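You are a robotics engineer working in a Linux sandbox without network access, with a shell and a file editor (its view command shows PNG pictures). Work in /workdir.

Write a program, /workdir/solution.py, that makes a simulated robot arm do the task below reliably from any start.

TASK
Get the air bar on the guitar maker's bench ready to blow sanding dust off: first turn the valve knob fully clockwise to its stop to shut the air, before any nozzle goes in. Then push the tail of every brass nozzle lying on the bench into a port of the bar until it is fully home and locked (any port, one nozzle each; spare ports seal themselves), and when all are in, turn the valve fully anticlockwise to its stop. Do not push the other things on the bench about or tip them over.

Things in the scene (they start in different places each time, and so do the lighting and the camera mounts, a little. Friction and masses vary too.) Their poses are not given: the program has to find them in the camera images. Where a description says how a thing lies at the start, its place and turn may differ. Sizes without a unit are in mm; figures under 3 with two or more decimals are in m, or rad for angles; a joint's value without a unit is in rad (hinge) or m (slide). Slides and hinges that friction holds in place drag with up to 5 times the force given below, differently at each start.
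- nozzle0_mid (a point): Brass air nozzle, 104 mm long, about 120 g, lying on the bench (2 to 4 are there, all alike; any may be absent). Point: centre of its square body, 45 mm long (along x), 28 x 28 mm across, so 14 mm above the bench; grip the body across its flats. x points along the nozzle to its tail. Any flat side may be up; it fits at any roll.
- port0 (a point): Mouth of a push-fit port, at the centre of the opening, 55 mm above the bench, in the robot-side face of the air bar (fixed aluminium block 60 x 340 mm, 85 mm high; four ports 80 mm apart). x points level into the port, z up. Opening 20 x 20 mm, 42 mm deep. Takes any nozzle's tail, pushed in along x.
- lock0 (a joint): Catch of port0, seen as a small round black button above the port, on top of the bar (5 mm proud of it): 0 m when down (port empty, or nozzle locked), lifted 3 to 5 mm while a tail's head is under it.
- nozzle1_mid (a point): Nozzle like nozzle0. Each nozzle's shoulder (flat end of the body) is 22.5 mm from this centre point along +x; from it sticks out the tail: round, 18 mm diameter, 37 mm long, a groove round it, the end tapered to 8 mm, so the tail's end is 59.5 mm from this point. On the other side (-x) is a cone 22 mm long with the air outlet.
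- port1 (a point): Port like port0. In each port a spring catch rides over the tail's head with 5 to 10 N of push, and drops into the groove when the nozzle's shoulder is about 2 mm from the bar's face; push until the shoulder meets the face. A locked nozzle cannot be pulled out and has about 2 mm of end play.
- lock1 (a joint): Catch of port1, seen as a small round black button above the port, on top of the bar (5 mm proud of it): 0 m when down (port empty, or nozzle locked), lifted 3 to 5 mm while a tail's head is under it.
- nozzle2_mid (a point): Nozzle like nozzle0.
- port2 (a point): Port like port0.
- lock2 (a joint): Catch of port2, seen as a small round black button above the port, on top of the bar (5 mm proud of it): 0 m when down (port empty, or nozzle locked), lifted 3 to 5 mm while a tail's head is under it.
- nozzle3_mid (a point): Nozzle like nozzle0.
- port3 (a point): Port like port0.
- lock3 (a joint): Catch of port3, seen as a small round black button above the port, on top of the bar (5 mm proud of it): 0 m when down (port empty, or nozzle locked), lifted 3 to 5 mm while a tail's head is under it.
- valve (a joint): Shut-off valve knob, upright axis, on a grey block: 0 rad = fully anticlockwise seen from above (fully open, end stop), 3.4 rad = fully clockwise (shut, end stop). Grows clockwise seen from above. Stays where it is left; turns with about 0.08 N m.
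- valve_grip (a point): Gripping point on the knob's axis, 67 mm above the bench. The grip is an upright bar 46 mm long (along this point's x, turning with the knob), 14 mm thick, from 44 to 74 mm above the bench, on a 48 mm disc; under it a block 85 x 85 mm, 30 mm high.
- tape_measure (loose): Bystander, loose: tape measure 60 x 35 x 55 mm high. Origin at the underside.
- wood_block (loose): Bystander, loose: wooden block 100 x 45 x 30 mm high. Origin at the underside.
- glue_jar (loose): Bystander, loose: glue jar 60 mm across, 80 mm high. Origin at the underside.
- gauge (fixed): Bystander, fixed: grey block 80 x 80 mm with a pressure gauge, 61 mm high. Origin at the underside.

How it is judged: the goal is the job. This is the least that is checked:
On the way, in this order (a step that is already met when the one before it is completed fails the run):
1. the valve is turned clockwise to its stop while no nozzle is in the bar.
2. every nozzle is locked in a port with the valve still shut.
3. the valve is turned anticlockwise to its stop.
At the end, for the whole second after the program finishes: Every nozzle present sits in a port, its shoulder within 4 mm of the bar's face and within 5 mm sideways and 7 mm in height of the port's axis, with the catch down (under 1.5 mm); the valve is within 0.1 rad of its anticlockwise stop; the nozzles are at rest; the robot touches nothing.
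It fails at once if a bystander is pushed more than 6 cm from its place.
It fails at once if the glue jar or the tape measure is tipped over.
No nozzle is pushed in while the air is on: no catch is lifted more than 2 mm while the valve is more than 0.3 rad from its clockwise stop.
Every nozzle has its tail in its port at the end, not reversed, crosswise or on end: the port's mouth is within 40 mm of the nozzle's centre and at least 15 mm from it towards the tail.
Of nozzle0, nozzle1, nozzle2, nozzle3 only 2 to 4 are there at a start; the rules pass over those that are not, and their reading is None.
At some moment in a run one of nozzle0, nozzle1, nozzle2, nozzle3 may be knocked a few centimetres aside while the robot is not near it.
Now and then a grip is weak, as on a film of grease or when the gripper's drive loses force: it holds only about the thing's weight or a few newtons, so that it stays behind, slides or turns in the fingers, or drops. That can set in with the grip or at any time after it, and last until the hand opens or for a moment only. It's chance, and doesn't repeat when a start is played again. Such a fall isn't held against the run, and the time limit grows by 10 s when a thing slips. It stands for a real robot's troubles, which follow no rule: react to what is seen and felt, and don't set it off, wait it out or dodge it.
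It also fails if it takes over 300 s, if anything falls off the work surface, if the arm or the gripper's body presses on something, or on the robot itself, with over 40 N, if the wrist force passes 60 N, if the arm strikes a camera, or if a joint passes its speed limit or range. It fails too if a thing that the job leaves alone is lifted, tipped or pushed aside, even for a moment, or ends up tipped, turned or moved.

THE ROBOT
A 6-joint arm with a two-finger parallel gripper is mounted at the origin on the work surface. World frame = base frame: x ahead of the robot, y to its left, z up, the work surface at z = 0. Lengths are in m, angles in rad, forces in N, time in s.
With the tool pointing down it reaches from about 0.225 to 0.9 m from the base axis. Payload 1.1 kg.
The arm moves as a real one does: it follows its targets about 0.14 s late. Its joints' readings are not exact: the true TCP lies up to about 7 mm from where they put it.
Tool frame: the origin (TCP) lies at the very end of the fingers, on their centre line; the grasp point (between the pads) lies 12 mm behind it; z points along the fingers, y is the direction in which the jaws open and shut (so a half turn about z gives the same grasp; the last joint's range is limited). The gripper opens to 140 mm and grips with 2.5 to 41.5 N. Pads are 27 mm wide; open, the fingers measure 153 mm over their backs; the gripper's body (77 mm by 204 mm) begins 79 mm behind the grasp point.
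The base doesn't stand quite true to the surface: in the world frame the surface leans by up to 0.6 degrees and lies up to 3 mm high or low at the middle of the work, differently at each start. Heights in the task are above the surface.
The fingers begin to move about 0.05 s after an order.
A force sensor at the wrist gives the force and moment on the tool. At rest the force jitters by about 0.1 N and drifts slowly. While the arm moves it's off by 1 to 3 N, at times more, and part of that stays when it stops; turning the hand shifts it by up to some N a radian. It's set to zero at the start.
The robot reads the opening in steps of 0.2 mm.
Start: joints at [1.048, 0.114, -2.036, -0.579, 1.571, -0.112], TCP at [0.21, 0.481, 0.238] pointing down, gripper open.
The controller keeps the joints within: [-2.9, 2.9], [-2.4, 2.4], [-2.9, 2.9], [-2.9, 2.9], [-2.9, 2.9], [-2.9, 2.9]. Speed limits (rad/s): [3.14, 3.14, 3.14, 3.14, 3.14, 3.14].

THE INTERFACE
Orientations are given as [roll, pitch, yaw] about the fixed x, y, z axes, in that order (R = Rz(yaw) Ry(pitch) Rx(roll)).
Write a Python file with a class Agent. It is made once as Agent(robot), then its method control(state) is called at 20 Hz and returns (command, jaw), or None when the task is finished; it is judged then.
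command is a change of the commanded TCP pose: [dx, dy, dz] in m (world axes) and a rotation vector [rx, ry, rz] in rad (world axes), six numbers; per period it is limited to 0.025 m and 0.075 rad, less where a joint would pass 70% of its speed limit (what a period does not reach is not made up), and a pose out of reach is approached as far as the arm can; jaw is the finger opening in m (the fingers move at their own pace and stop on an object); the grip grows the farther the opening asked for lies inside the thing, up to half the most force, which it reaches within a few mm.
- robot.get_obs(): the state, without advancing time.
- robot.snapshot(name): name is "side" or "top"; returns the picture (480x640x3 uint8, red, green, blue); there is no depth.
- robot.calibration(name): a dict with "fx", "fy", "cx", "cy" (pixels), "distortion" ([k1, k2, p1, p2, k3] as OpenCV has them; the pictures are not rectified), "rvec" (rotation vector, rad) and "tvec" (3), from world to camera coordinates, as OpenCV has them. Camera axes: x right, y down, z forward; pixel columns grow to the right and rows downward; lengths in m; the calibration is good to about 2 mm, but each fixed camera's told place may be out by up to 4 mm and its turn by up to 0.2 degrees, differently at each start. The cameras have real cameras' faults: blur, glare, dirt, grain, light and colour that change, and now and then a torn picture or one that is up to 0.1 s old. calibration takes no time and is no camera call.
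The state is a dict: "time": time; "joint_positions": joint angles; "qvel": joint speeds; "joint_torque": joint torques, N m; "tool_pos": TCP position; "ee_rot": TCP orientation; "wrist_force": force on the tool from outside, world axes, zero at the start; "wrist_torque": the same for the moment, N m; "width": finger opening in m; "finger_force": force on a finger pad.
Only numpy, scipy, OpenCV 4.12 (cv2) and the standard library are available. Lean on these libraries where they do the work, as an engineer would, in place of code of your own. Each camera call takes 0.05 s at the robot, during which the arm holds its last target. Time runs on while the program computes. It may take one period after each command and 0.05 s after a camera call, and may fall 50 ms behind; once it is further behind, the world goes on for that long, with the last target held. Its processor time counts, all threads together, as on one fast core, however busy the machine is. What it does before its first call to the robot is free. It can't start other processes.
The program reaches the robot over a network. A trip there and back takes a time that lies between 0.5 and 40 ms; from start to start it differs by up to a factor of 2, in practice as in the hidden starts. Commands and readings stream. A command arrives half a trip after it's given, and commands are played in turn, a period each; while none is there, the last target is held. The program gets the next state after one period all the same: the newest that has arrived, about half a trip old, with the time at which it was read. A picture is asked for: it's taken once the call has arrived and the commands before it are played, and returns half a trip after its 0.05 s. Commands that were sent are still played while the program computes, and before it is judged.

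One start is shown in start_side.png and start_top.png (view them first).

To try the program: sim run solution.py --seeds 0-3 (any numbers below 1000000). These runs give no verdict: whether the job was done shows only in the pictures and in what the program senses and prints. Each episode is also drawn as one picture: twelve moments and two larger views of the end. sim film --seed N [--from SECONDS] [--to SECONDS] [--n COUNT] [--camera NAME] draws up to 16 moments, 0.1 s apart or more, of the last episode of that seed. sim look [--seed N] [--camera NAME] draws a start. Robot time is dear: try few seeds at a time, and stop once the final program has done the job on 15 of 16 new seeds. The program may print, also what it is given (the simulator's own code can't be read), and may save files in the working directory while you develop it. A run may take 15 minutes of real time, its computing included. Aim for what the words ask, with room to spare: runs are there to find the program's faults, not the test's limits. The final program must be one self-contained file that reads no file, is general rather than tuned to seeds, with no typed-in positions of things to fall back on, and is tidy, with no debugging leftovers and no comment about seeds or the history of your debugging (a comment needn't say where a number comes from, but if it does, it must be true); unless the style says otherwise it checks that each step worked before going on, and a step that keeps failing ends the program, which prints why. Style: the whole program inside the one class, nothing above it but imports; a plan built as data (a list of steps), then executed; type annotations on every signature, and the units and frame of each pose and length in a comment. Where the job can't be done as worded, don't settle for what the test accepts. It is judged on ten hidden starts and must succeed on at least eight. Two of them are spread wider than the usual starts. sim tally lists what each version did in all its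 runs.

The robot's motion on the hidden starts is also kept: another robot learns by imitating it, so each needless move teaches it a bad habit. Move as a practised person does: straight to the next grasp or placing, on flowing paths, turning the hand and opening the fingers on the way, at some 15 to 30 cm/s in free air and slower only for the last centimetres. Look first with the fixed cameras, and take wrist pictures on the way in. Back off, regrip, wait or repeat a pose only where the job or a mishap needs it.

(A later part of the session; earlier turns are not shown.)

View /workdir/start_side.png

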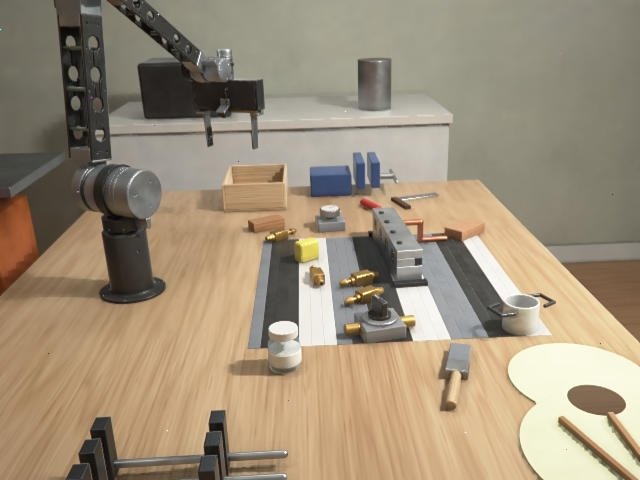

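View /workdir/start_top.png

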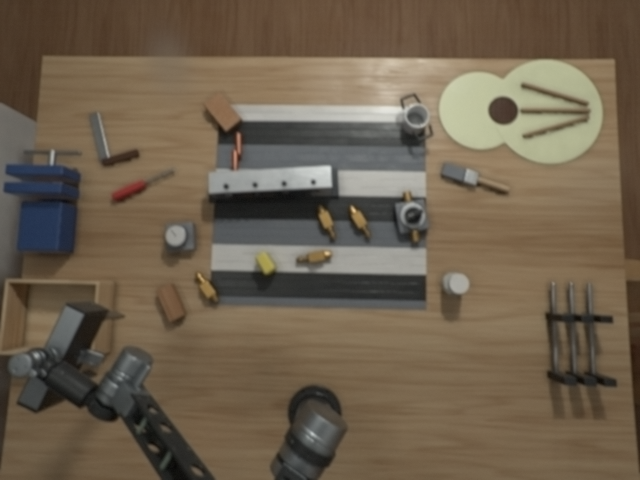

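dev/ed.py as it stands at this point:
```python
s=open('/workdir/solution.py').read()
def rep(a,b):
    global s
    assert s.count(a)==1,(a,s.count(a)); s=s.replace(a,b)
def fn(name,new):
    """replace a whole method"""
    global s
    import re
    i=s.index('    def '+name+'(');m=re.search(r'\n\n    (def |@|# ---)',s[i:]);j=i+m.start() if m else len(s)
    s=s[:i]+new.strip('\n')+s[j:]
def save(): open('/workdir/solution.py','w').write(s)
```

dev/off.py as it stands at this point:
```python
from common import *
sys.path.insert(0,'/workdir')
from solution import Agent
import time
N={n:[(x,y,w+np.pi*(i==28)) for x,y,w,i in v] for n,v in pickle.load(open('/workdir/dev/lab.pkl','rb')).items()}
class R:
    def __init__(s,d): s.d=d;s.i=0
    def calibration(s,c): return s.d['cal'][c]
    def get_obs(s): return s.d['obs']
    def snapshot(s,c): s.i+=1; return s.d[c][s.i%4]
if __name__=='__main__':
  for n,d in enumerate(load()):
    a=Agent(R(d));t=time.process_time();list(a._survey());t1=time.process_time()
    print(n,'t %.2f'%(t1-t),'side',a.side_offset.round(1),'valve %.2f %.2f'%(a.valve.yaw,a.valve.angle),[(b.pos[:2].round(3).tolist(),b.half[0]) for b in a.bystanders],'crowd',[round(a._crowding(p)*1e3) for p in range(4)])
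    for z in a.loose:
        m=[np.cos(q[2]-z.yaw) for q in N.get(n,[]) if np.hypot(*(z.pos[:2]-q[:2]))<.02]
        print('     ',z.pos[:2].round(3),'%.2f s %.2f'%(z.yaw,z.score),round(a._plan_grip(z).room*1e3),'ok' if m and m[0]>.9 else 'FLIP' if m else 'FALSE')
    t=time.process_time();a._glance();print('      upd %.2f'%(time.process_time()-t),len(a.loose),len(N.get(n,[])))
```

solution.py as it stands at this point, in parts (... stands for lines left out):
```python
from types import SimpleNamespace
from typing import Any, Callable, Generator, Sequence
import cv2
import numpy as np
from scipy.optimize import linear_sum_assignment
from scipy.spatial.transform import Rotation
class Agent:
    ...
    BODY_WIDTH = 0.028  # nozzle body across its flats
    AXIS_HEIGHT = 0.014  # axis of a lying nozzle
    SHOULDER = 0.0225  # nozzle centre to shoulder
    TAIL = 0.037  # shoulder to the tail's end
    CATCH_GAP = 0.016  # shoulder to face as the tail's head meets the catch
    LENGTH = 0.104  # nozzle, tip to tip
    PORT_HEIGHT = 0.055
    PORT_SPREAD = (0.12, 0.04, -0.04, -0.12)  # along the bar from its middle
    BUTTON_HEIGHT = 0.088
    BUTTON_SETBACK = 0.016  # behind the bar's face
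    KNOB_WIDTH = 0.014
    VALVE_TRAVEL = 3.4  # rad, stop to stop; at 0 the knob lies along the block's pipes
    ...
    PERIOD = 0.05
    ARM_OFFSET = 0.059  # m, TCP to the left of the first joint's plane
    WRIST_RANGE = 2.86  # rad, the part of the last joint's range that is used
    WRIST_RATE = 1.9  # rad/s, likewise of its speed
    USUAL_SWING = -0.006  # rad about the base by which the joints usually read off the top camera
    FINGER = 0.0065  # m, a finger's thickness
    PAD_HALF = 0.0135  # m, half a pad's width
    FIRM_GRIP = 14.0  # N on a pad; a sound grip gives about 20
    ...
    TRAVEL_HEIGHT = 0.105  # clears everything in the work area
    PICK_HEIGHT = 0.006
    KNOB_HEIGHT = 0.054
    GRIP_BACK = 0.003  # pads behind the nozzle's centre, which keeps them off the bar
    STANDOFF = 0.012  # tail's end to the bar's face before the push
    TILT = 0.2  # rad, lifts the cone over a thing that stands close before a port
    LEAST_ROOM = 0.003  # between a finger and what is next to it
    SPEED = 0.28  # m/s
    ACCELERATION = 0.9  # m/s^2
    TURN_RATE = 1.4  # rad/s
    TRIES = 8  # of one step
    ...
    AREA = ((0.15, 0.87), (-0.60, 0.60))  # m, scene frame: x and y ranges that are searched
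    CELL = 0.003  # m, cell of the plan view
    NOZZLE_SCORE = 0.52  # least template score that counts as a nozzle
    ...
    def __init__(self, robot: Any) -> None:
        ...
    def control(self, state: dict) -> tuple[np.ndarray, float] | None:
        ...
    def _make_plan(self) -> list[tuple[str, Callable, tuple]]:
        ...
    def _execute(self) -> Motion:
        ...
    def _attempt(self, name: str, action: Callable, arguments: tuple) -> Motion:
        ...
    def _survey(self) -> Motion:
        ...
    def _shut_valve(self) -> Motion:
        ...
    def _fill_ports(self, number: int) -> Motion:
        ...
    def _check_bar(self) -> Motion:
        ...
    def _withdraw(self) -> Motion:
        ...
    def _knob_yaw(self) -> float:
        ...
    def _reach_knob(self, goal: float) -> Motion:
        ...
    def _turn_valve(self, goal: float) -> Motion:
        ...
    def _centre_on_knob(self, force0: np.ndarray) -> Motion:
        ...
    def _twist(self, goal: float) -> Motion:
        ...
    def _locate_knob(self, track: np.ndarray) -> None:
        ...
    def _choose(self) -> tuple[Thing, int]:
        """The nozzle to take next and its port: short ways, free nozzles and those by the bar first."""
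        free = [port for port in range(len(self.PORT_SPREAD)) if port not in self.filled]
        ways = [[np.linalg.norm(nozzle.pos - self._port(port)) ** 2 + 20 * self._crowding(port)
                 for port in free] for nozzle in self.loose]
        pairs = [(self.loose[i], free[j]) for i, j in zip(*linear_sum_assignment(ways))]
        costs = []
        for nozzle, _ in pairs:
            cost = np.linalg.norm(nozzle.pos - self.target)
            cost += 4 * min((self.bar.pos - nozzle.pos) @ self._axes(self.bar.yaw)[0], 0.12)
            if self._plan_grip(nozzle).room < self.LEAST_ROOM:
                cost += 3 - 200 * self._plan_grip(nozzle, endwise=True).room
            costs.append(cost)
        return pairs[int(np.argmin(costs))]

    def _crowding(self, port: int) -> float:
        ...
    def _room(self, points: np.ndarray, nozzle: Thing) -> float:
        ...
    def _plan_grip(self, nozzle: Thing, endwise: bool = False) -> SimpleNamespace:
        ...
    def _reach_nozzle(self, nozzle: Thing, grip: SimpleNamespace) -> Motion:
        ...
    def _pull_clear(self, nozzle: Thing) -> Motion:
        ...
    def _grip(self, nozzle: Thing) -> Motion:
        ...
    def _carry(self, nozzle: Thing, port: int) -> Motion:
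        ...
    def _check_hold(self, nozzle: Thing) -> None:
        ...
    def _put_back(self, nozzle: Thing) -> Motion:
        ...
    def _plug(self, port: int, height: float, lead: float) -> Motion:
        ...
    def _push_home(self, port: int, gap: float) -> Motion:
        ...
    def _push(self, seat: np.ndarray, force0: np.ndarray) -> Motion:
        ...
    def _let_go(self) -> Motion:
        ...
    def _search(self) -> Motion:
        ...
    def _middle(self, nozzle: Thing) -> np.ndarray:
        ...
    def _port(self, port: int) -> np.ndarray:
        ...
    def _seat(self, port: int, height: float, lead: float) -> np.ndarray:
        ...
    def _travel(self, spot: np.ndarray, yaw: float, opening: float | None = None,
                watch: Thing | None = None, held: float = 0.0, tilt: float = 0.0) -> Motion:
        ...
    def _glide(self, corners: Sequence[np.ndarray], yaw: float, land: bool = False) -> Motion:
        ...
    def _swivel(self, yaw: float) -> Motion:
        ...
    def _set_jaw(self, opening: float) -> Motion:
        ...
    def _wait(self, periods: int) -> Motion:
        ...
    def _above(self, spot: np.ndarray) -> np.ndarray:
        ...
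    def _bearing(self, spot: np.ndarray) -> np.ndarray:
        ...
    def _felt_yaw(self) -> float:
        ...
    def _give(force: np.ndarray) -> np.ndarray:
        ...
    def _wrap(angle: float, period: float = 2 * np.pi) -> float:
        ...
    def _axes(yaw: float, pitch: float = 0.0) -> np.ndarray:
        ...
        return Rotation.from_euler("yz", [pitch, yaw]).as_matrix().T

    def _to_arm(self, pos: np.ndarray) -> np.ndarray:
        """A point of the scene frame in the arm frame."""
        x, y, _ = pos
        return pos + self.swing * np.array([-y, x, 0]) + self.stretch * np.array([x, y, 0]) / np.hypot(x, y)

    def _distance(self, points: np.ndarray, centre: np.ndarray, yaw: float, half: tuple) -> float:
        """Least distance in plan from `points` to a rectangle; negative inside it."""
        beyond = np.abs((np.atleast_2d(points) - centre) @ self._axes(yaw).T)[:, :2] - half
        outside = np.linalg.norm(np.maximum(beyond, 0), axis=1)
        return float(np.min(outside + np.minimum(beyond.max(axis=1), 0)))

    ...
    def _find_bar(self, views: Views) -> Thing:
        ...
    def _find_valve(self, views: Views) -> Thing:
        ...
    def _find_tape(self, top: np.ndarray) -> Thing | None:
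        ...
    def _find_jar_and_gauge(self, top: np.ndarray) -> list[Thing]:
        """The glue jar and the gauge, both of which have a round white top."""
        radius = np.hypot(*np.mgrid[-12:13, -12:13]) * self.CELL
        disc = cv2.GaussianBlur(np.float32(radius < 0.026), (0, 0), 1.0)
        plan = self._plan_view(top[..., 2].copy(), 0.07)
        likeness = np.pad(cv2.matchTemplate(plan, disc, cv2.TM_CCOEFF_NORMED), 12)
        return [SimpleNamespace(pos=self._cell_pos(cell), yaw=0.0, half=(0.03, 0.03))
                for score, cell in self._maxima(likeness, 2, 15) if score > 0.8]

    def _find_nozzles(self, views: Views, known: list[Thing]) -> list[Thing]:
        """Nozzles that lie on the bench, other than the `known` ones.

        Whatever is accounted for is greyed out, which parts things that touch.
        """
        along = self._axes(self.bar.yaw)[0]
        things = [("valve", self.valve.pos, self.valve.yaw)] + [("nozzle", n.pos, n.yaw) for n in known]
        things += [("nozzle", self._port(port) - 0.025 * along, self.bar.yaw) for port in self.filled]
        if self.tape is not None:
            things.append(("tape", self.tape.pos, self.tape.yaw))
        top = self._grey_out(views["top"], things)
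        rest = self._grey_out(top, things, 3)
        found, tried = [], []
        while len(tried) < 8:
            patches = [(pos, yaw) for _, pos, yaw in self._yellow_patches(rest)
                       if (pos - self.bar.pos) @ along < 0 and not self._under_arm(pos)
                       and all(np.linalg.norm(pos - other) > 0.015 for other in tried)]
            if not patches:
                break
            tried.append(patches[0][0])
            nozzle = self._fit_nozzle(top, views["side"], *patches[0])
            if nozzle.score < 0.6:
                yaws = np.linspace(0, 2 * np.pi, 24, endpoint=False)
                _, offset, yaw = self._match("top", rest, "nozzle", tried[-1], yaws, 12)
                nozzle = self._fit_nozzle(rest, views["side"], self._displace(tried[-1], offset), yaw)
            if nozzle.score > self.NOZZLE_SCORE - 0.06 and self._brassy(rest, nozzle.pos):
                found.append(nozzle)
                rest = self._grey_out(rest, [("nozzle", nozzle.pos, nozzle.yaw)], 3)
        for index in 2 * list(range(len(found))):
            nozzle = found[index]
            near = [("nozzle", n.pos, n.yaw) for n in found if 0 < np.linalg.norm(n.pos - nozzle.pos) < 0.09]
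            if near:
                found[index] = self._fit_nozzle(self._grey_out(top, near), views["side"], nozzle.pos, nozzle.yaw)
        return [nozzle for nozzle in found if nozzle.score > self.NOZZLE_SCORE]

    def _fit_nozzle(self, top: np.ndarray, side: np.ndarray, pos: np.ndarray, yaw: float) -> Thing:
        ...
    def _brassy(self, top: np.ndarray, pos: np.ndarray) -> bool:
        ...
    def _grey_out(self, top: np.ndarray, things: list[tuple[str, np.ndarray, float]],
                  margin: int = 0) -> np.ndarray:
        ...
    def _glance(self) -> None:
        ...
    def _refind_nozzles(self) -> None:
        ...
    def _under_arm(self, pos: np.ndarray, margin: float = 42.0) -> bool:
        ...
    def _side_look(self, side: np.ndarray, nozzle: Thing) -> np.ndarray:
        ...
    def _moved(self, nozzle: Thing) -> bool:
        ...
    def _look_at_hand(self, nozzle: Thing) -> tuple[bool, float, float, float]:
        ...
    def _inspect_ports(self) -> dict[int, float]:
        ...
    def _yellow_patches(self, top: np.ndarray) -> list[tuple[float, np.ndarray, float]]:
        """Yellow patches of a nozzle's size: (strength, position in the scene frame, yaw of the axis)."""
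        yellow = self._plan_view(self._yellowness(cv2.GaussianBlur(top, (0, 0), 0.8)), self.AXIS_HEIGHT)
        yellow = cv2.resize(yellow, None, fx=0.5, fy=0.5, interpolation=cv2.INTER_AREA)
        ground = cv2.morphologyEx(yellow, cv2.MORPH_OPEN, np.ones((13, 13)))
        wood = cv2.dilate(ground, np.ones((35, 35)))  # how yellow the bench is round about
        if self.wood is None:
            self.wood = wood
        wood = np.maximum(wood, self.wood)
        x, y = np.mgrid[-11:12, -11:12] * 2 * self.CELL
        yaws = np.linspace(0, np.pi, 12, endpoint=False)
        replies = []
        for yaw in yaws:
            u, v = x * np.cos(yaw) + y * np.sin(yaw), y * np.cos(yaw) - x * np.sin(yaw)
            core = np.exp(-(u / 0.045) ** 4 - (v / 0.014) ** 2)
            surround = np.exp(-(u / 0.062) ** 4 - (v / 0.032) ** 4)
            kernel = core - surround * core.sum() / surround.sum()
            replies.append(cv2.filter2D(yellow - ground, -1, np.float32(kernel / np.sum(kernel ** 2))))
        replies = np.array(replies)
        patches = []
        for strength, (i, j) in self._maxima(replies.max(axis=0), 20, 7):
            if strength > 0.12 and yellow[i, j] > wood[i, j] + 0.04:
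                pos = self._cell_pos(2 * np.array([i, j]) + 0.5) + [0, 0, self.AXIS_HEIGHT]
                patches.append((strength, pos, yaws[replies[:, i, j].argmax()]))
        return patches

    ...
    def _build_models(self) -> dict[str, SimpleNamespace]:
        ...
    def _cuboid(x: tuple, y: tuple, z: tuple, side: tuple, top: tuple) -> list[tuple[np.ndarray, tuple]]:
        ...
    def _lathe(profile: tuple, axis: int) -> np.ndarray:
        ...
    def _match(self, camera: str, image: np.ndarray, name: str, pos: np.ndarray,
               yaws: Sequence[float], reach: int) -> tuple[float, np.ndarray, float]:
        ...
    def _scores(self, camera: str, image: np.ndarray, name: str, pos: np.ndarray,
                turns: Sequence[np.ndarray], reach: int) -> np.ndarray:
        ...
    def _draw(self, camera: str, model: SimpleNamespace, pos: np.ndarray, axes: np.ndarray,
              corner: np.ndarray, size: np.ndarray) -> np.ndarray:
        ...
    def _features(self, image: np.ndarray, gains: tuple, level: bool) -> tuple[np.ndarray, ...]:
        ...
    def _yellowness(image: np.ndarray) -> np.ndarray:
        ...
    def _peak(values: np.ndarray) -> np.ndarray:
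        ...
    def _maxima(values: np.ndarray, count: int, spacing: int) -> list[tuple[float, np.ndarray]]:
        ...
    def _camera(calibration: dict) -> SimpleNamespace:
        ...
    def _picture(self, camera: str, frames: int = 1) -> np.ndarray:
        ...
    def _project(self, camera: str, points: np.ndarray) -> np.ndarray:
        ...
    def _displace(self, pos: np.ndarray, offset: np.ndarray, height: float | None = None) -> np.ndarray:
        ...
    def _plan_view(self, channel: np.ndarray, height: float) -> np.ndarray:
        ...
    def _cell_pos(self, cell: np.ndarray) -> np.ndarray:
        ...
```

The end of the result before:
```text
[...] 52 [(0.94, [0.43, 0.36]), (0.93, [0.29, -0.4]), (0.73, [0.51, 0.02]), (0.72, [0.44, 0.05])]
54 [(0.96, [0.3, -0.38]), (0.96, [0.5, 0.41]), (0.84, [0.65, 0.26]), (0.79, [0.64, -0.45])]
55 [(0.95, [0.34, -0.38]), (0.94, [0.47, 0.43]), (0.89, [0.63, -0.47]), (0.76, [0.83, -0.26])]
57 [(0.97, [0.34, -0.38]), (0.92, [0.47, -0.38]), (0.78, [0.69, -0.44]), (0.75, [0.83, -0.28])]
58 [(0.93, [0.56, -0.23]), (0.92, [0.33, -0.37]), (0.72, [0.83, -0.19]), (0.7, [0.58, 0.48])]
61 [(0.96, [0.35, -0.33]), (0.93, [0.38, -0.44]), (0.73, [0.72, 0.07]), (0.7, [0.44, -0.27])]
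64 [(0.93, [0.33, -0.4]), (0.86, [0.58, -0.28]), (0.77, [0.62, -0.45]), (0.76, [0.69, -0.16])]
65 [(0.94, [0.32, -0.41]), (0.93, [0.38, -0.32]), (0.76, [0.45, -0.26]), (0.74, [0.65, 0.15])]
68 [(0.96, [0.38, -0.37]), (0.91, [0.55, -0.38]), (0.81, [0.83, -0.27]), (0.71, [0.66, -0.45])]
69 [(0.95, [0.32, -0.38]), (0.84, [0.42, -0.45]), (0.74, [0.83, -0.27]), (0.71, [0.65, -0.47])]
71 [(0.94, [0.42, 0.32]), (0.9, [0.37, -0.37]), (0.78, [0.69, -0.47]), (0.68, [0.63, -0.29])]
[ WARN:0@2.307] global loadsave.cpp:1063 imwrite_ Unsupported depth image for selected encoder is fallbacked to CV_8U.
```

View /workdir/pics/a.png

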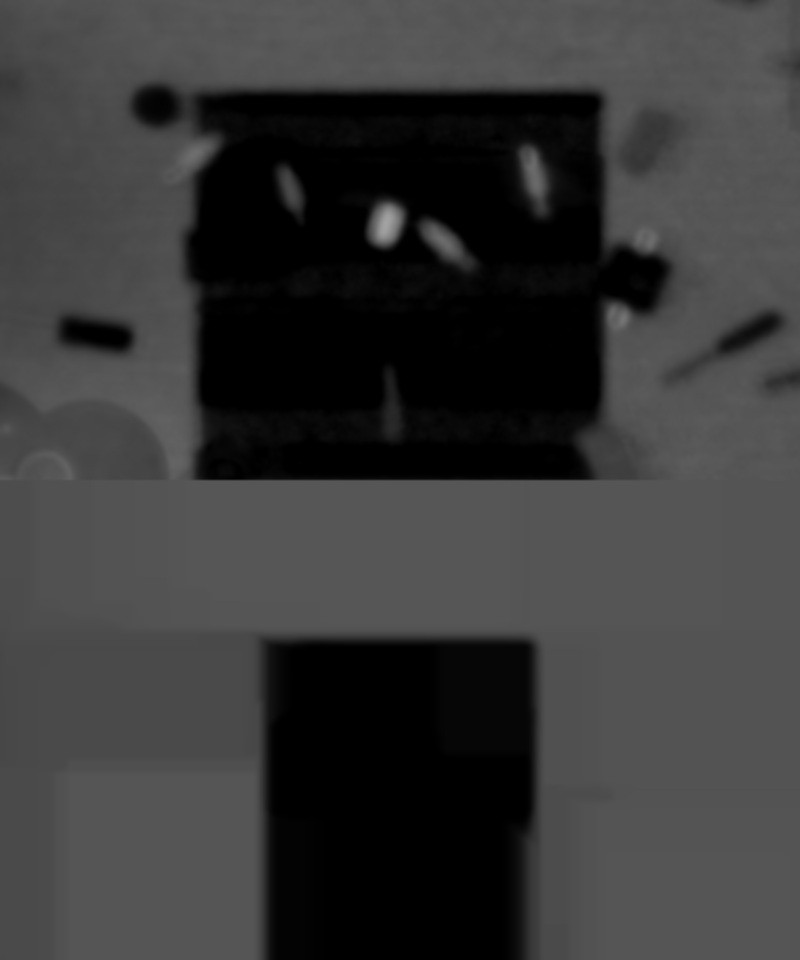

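```bash
cd /workdir/dev && cat > e11.py <<'E'
from ed import *
rep("if strength > 0.12 and yellow[i, j] > wood[i, j] + 0.04:","if strength > 0.07 and yellow[i, j] > wood[i, j] + 0.04 and self._before_bar(pos):")
rep('''            if strength > 0.07 and yellow[i, j] > wood[i, j] + 0.04 and self._before_bar(pos):
                pos = self._cell_pos(2 * np.array([i, j]) + 0.5) + [0, 0, self.AXIS_HEIGHT]
''','''            pos = self._cell_pos(2 * np.array([i, j]) + 0.5) + [0, 0, self.AXIS_HEIGHT]
            if strength > 0.07 and yellow[i, j] > wood[i, j] + 0.04 and self._before_bar(pos):
''')
rep('''                       if (pos - self.bar.pos) @ along < 0 and not self._under_arm(pos)
                       and all(''','''                       if not self._under_arm(pos) and all(''')
rep('''        return [SimpleNamespace(pos=self._cell_pos(cell), yaw=0.0, half=(0.03, 0.03))
                for score, cell in self._maxima(likeness, 2, 15) if score > 0.8]
''','''        places = [self._cell_pos(cell) for score, cell in self._maxima(likeness, 4, 15) if score > 0.74]
        return [SimpleNamespace(pos=pos, yaw=0.0, half=(0.03, 0.03)) for pos in places if self._before_bar(pos)][:2]
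''')
rep('''    def _distance(self''','''    def _before_bar(self, pos: np.ndarray) -> bool:
        """Whether `pos` (scene frame) is on the robot's side of the bar, or level with it beyond its ends."""
        along, across, _ = self._axes(self.bar.yaw) @ (pos - self.bar.pos)
        return bool(along < (0.06 if abs(across) > 0.19 else 0.0))

    def _distance(self''')
rep("cost += 4 * min((self.bar.pos","cost += 4 * min((self.bar.pos")
save()
E
python3 e11.py; cat > all.py <<'E'
from off import *
D=load();res=[]
for n,d in enumerate(D):
    a=Agent(R(d));t=time.process_time();list(a._survey());t=time.process_time()-t
    top=a._picture('top',3);side=a._picture('side')
    fits=[];f=a._fit_nozzle
    def g(*x): r=f(*x);fits.append(round(r.score,2));return r
    a._fit_nozzle=g
    t2=time.process_time();a._glance();t2=time.process_time()-t2
    print(n,a.count,len(a.loose),'min %.2f'%min(z.score for z in a.loose),'rest',fits,'t %.2f %.2f'%(t,t2),a.tape.pos[:2].round(2),[b.pos[:2].round(2).tolist() for b in a.bystanders[:-1]],len(N.get(n,[])) or '')
E
python3 all.py
```

```text
0 2 2 min 0.72 rest [] t 1.06 0.05 [0.41 0.04] [[0.36, -0.37], [0.52, 0.38]] 2
1 4 4 min 0.72 rest [] t 1.13 0.06 [ 0.41 -0.01] [[0.52, 0.39], [0.38, -0.33]] 4
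2 3 3 min 0.67 rest [] t 1.03 0.06 [0.38 0.02] [[0.62, 0.33], [0.31, -0.35]] 3
3 3 3 min 0.70 rest [] t 1.03 0.06 [0.48 0.02] [[0.51, 0.47], [0.33, -0.33]] 3
4 4 4 min 0.66 rest [] t 1.14 0.06 [ 0.45 -0.03] [[0.38, -0.4], [0.51, 0.39]] 4
5 3 3 min 0.65 rest [] t 1.16 0.06 [ 0.45 -0.03] [[0.58, -0.37], [0.32, -0.35]] 3
6 4 4 min 0.63 rest [] t 1.23 0.07 [ 0.4  -0.04] [[0.53, -0.42], [0.35, -0.33]] 4
7 2 2 min 0.68 rest [] t 1.01 0.05 [0.37 0.  ] [[0.38, -0.34], [0.45, -0.44]] 2
8 2 2 min 0.67 rest [] t 1.01 0.05 [ 0.4  -0.14] [[0.33, -0.34], [0.52, 0.27]] 2
9 3 3 min 0.63 rest [] t 1.07 0.06 [0.43 0.02] [[0.34, -0.35], [0.44, -0.43]] 3
10 3 3 min 0.73 rest [] t 1.05 0.06 [ 0.39 -0.03] [[0.45, 0.33], [0.31, -0.39]] 3
11 2 2 min 0.68 rest [] t 0.98 0.06 [0.48 0.03] [[0.29, -0.41]] 2
12 4 4 min 0.67 rest [] t 1.39 0.06 [ 0.36 -0.04] [[0.29, -0.39], [0.43, 0.27]] 4
13 4 4 min 0.71 rest [] t 1.16 0.07 [ 0.38 -0.05] [[0.3, -0.34], [0.45, 0.35]] 4
14 4 4 min 0.69 rest [] t 1.12 0.07 [0.5  0.05] [[0.61, -0.3], [0.33, -0.36]] 4
15 2 2 min 0.72 rest [] t 0.95 0.05 [ 0.43 -0.06] [[0.38, -0.38], [0.43, -0.23]] 2
16 2 2 min 0.72 rest [] t 0.96 0.05 [0.48 0.03] [[0.32, -0.34], [0.42, -0.26]] 2
17 3 3 min 0.67 rest [] t 1.14 0.07 [ 0.42 -0.  ] [[0.61, 0.26], [0.35, -0.39]] 3
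18 3 3 min 0.67 rest [] t 1.20 0.07 [0.41 0.04] [[0.4, -0.37], [0.29, -0.41]] 3
19 3 3 min 0.70 rest [] t 1.17 0.06 [0.36 0.02] [[0.33, -0.4], [0.55, -0.29]] 3
20 2 2 min 0.73 rest [] t 0.98 0.06 [ 0.4  -0.02] [[0.34, -0.33], [0.52, -0.4]] 2
21 4 4 min 0.69 rest [] t 1.26 0.07 [0.39 0.01] [[0.32, -0.38], [0.41, -0.43]] 4
22 3 3 min 0.68 rest [] t 1.05 0.06 [ 0.41 -0.04] [[0.46, 0.35], [0.32, -0.34]] 3
23 2 2 min 0.70 rest [] t 0.96 0.05 [0.42 0.02] [[0.32, -0.32], [0.62, -0.27]] 2
24 2 2 min 0.67 rest [] t 0.96 0.05 [ 0.45 -0.04] [[0.47, 0.34], [0.32, -0.39]] 2
25 4 4 min 0.70 rest [] t 1.12 0.06 [ 0.41 -0.  ] [[0.46, 0.22], [0.31, -0.32]] 4
26 4 4 min 0.65 rest [] t 1.12 0.06 [0.44 0.06] [[0.34, -0.37], [0.56, 0.42]] 4
27 2 2 min 0.68 rest [] t 0.96 0.05 [0.4  0.04] [[0.32, -0.37], [0.58, -0.38]] 2
28 4 4 min 0.66 rest [] t 1.20 0.07 [ 0.36 -0.04] [[0.51, 0.35], [0.34, -0.42]] 4
29 3 3 min 0.65 rest [] t 1.04 0.06 [ 0.36 -0.06] [[0.51, -0.31], [0.38, -0.38]] 3
30 3 3 min 0.68 rest [] t 1.06 0.06 [ 0.4  -0.04] [[0.37, -0.41], [0.56, 0.23]] 3
31 2 2 min 0.71 rest [] t 0.97 0.05 [0.46 0.04] [[0.54, 0.32], [0.29, -0.37]] 2
32 2 2 min 0.70 rest [] t 0.96 0.05 [ 0.34 -0.14] [[0.3, -0.37], [0.53, 0.28]] 2
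33 4 4 min 0.69 rest [] t 1.22 0.07 [ 0.42 -0.02] [[0.39, -0.4], [0.57, -0.4]] 4
34 3 3 min 0.64 rest [0.44, 0.45] t 1.37 0.28 [ 0.45 -0.  ] [[0.36, -0.33], [0.62, -0.32]] 3
35 4 4 min 0.67 rest [] t 1.24 0.07 [0.4  0.02] [[0.34, -0.42], [0.46, -0.43]] 4
36 3 3 min 0.64 rest [] t 1.18 0.06 [0.44 0.03] [[0.3, -0.34], [0.56, -0.44]] 
37 2 2 min 0.66 rest [] t 1.05 0.06 [ 0.45 -0.03] [[0.53, 0.36], [0.31, -0.38]] 
38 2 2 min 0.68 rest [] t 1.04 0.07 [0.4  0.04] [[0.3, -0.37], [0.44, -0.38]] 
39 2 2 min 0.69 rest [] t 1.00 0.05 [0.48 0.06] [[0.34, -0.41], [0.68, -0.44]] 
40 4 4 min 0.66 rest [] t 1.14 0.07 [0.4  0.05] [[0.51, -0.4], [0.31, -0.41]] 
41 3 3 min 0.66 rest [0.54, 0.54, 0.66, 0.66, 0.71] t 1.09 0.57 [ 0.43 -0.01] [[0.36, -0.33], [0.69, -0.47]] 
42 4 4 min 0.72 rest [] t 1.20 0.07 [0.49 0.06] [[0.49, 0.43], [0.31, -0.34]] 
43 4 4 min 0.67 rest [] t 1.33 0.06 [ 0.44 -0.  ] [[0.5, 0.27], [0.33, -0.36]] 
44 3 3 min 0.67 rest [] t 1.05 0.06 [ 0.33 -0.04] [[0.47, 0.33], [0.37, -0.32]] 
45 4 4 min 0.66 rest [] t 1.14 0.07 [0.44 0.04] [[0.59, 0.37], [0.32, -0.34]] 
46 2 2 min 0.67 rest [] t 0.97 0.05 [0.43 0.01] [[0.36, -0.34], [0.48, 0.33]] 
47 3 3 min 0.66 rest [0.64, 0.74, 0.69, 0.66] t 1.00 0.41 [ 0.48 -0.02] [[0.31, -0.36], [0.53, -0.28]] 
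48 3 3 min 0.70 rest [] t 1.54 0.09 [0.29 0.13] [[0.43, 0.35], [0.32, -0.36]] 
49 3 3 min 0.70 rest [] t 1.89 0.08 [0.45 0.03] [[0.38, -0.35], [0.37, -0.23]] 
50 4 4 min 0.66 rest [] t 1.57 0.10 [ 0.41 -0.02] [[0.34, -0.39], [0.56, -0.27]] 
51 4 4 min 0.68 rest [] t 1.60 0.09 [ 0.38 -0.06] [[0.5, 0.36], [0.34, -0.34]] 
52 4 4 min 0.68 rest [] t 1.57 0.10 [0.37 0.05] [[0.43, 0.36], [0.29, -0.4]] 
53 2 2 min 0.70 rest [] t 1.32 0.06 [0.46 0.02] [[0.36, -0.38], [0.53, 0.32]] 
54 4 4 min 0.65 rest [] t 1.81 0.10 [0.39 0.05] [[0.3, -0.38], [0.5, 0.41]] 
55 4 4 min 0.63 rest [] t 1.53 0.10 [0.36 0.13] [[0.34, -0.38], [0.47, 0.43]] 
56 4 4 min 0.56 rest [] t 1.72 0.09 [ 0.44 -0.03] [[0.44, 0.41], [0.31, -0.31]] 
57 4 4 min 0.65 rest [] t 1.68 0.07 [ 0.31 -0.03] [[0.34, -0.38], [0.47, -0.38]] 
58 3 3 min 0.71 rest [] t 1.49 0.07 [ 0.35 -0.04] [[0.56, -0.23], [0.33, -0.37]] 
59 4 4 min 0.68 rest [] t 1.55 0.07 [0.41 0.04] [[0.36, -0.39], [0.46, 0.46]] 
60 3 3 min 0.64 rest [] t 1.37 0.09 [0.36 0.  ] [[0.53, -0.38], [0.31, -0.36]] 
61 2 2 min 0.68 rest [] t 1.18 0.07 [ 0.42 -0.01] [[0.35, -0.33], [0.38, -0.44]] 
62 4 4 min 0.66 rest [] t 1.44 0.08 [ 0.42 -0.02] [[0.34, -0.35], [0.51, -0.26]] 
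63 2 2 min 0.72 rest [] t 1.38 0.07 [0.41 0.04] [[0.54, 0.42], [0.31, -0.4]] 
64 4 4 min 0.69 rest [] t 1.58 0.08 [0.45 0.03] [[0.33, -0.4], [0.58, -0.28]] 
65 3 3 min 0.68 rest [] t 1.35 0.07 [0.39 0.06] [[0.32, -0.41], [0.38, -0.32]] 
66 2 2 min 0.72 rest [] t 1.42 0.08 [0.43 0.  ] [[0.55, 0.38], [0.31, -0.38]] 
67 4 4 min 0.66 rest [] t 1.72 0.10 [ 0.43 -0.01] [[0.4, 0.4], [0.35, -0.33]] 
68 3 3 min 0.62 rest [] t 1.50 0.09 [ 0.39 -0.03] [[0.38, -0.37], [0.55, -0.38]] 
69 4 4 min 0.67 rest [] t 1.55 0.08 [0.44 0.03] [[0.32, -0.38], [0.42, -0.45]] 
70 3 3 min 0.71 rest [] t 1.40 0.08 [ 0.51 -0.05] [[0.29, -0.37], [0.44, 0.3]] 
71 4 4 min 0.65 rest [] t 1.54 0.08 [0.44 0.04] [[0.42, 0.32], [0.37, -0.37]]
```

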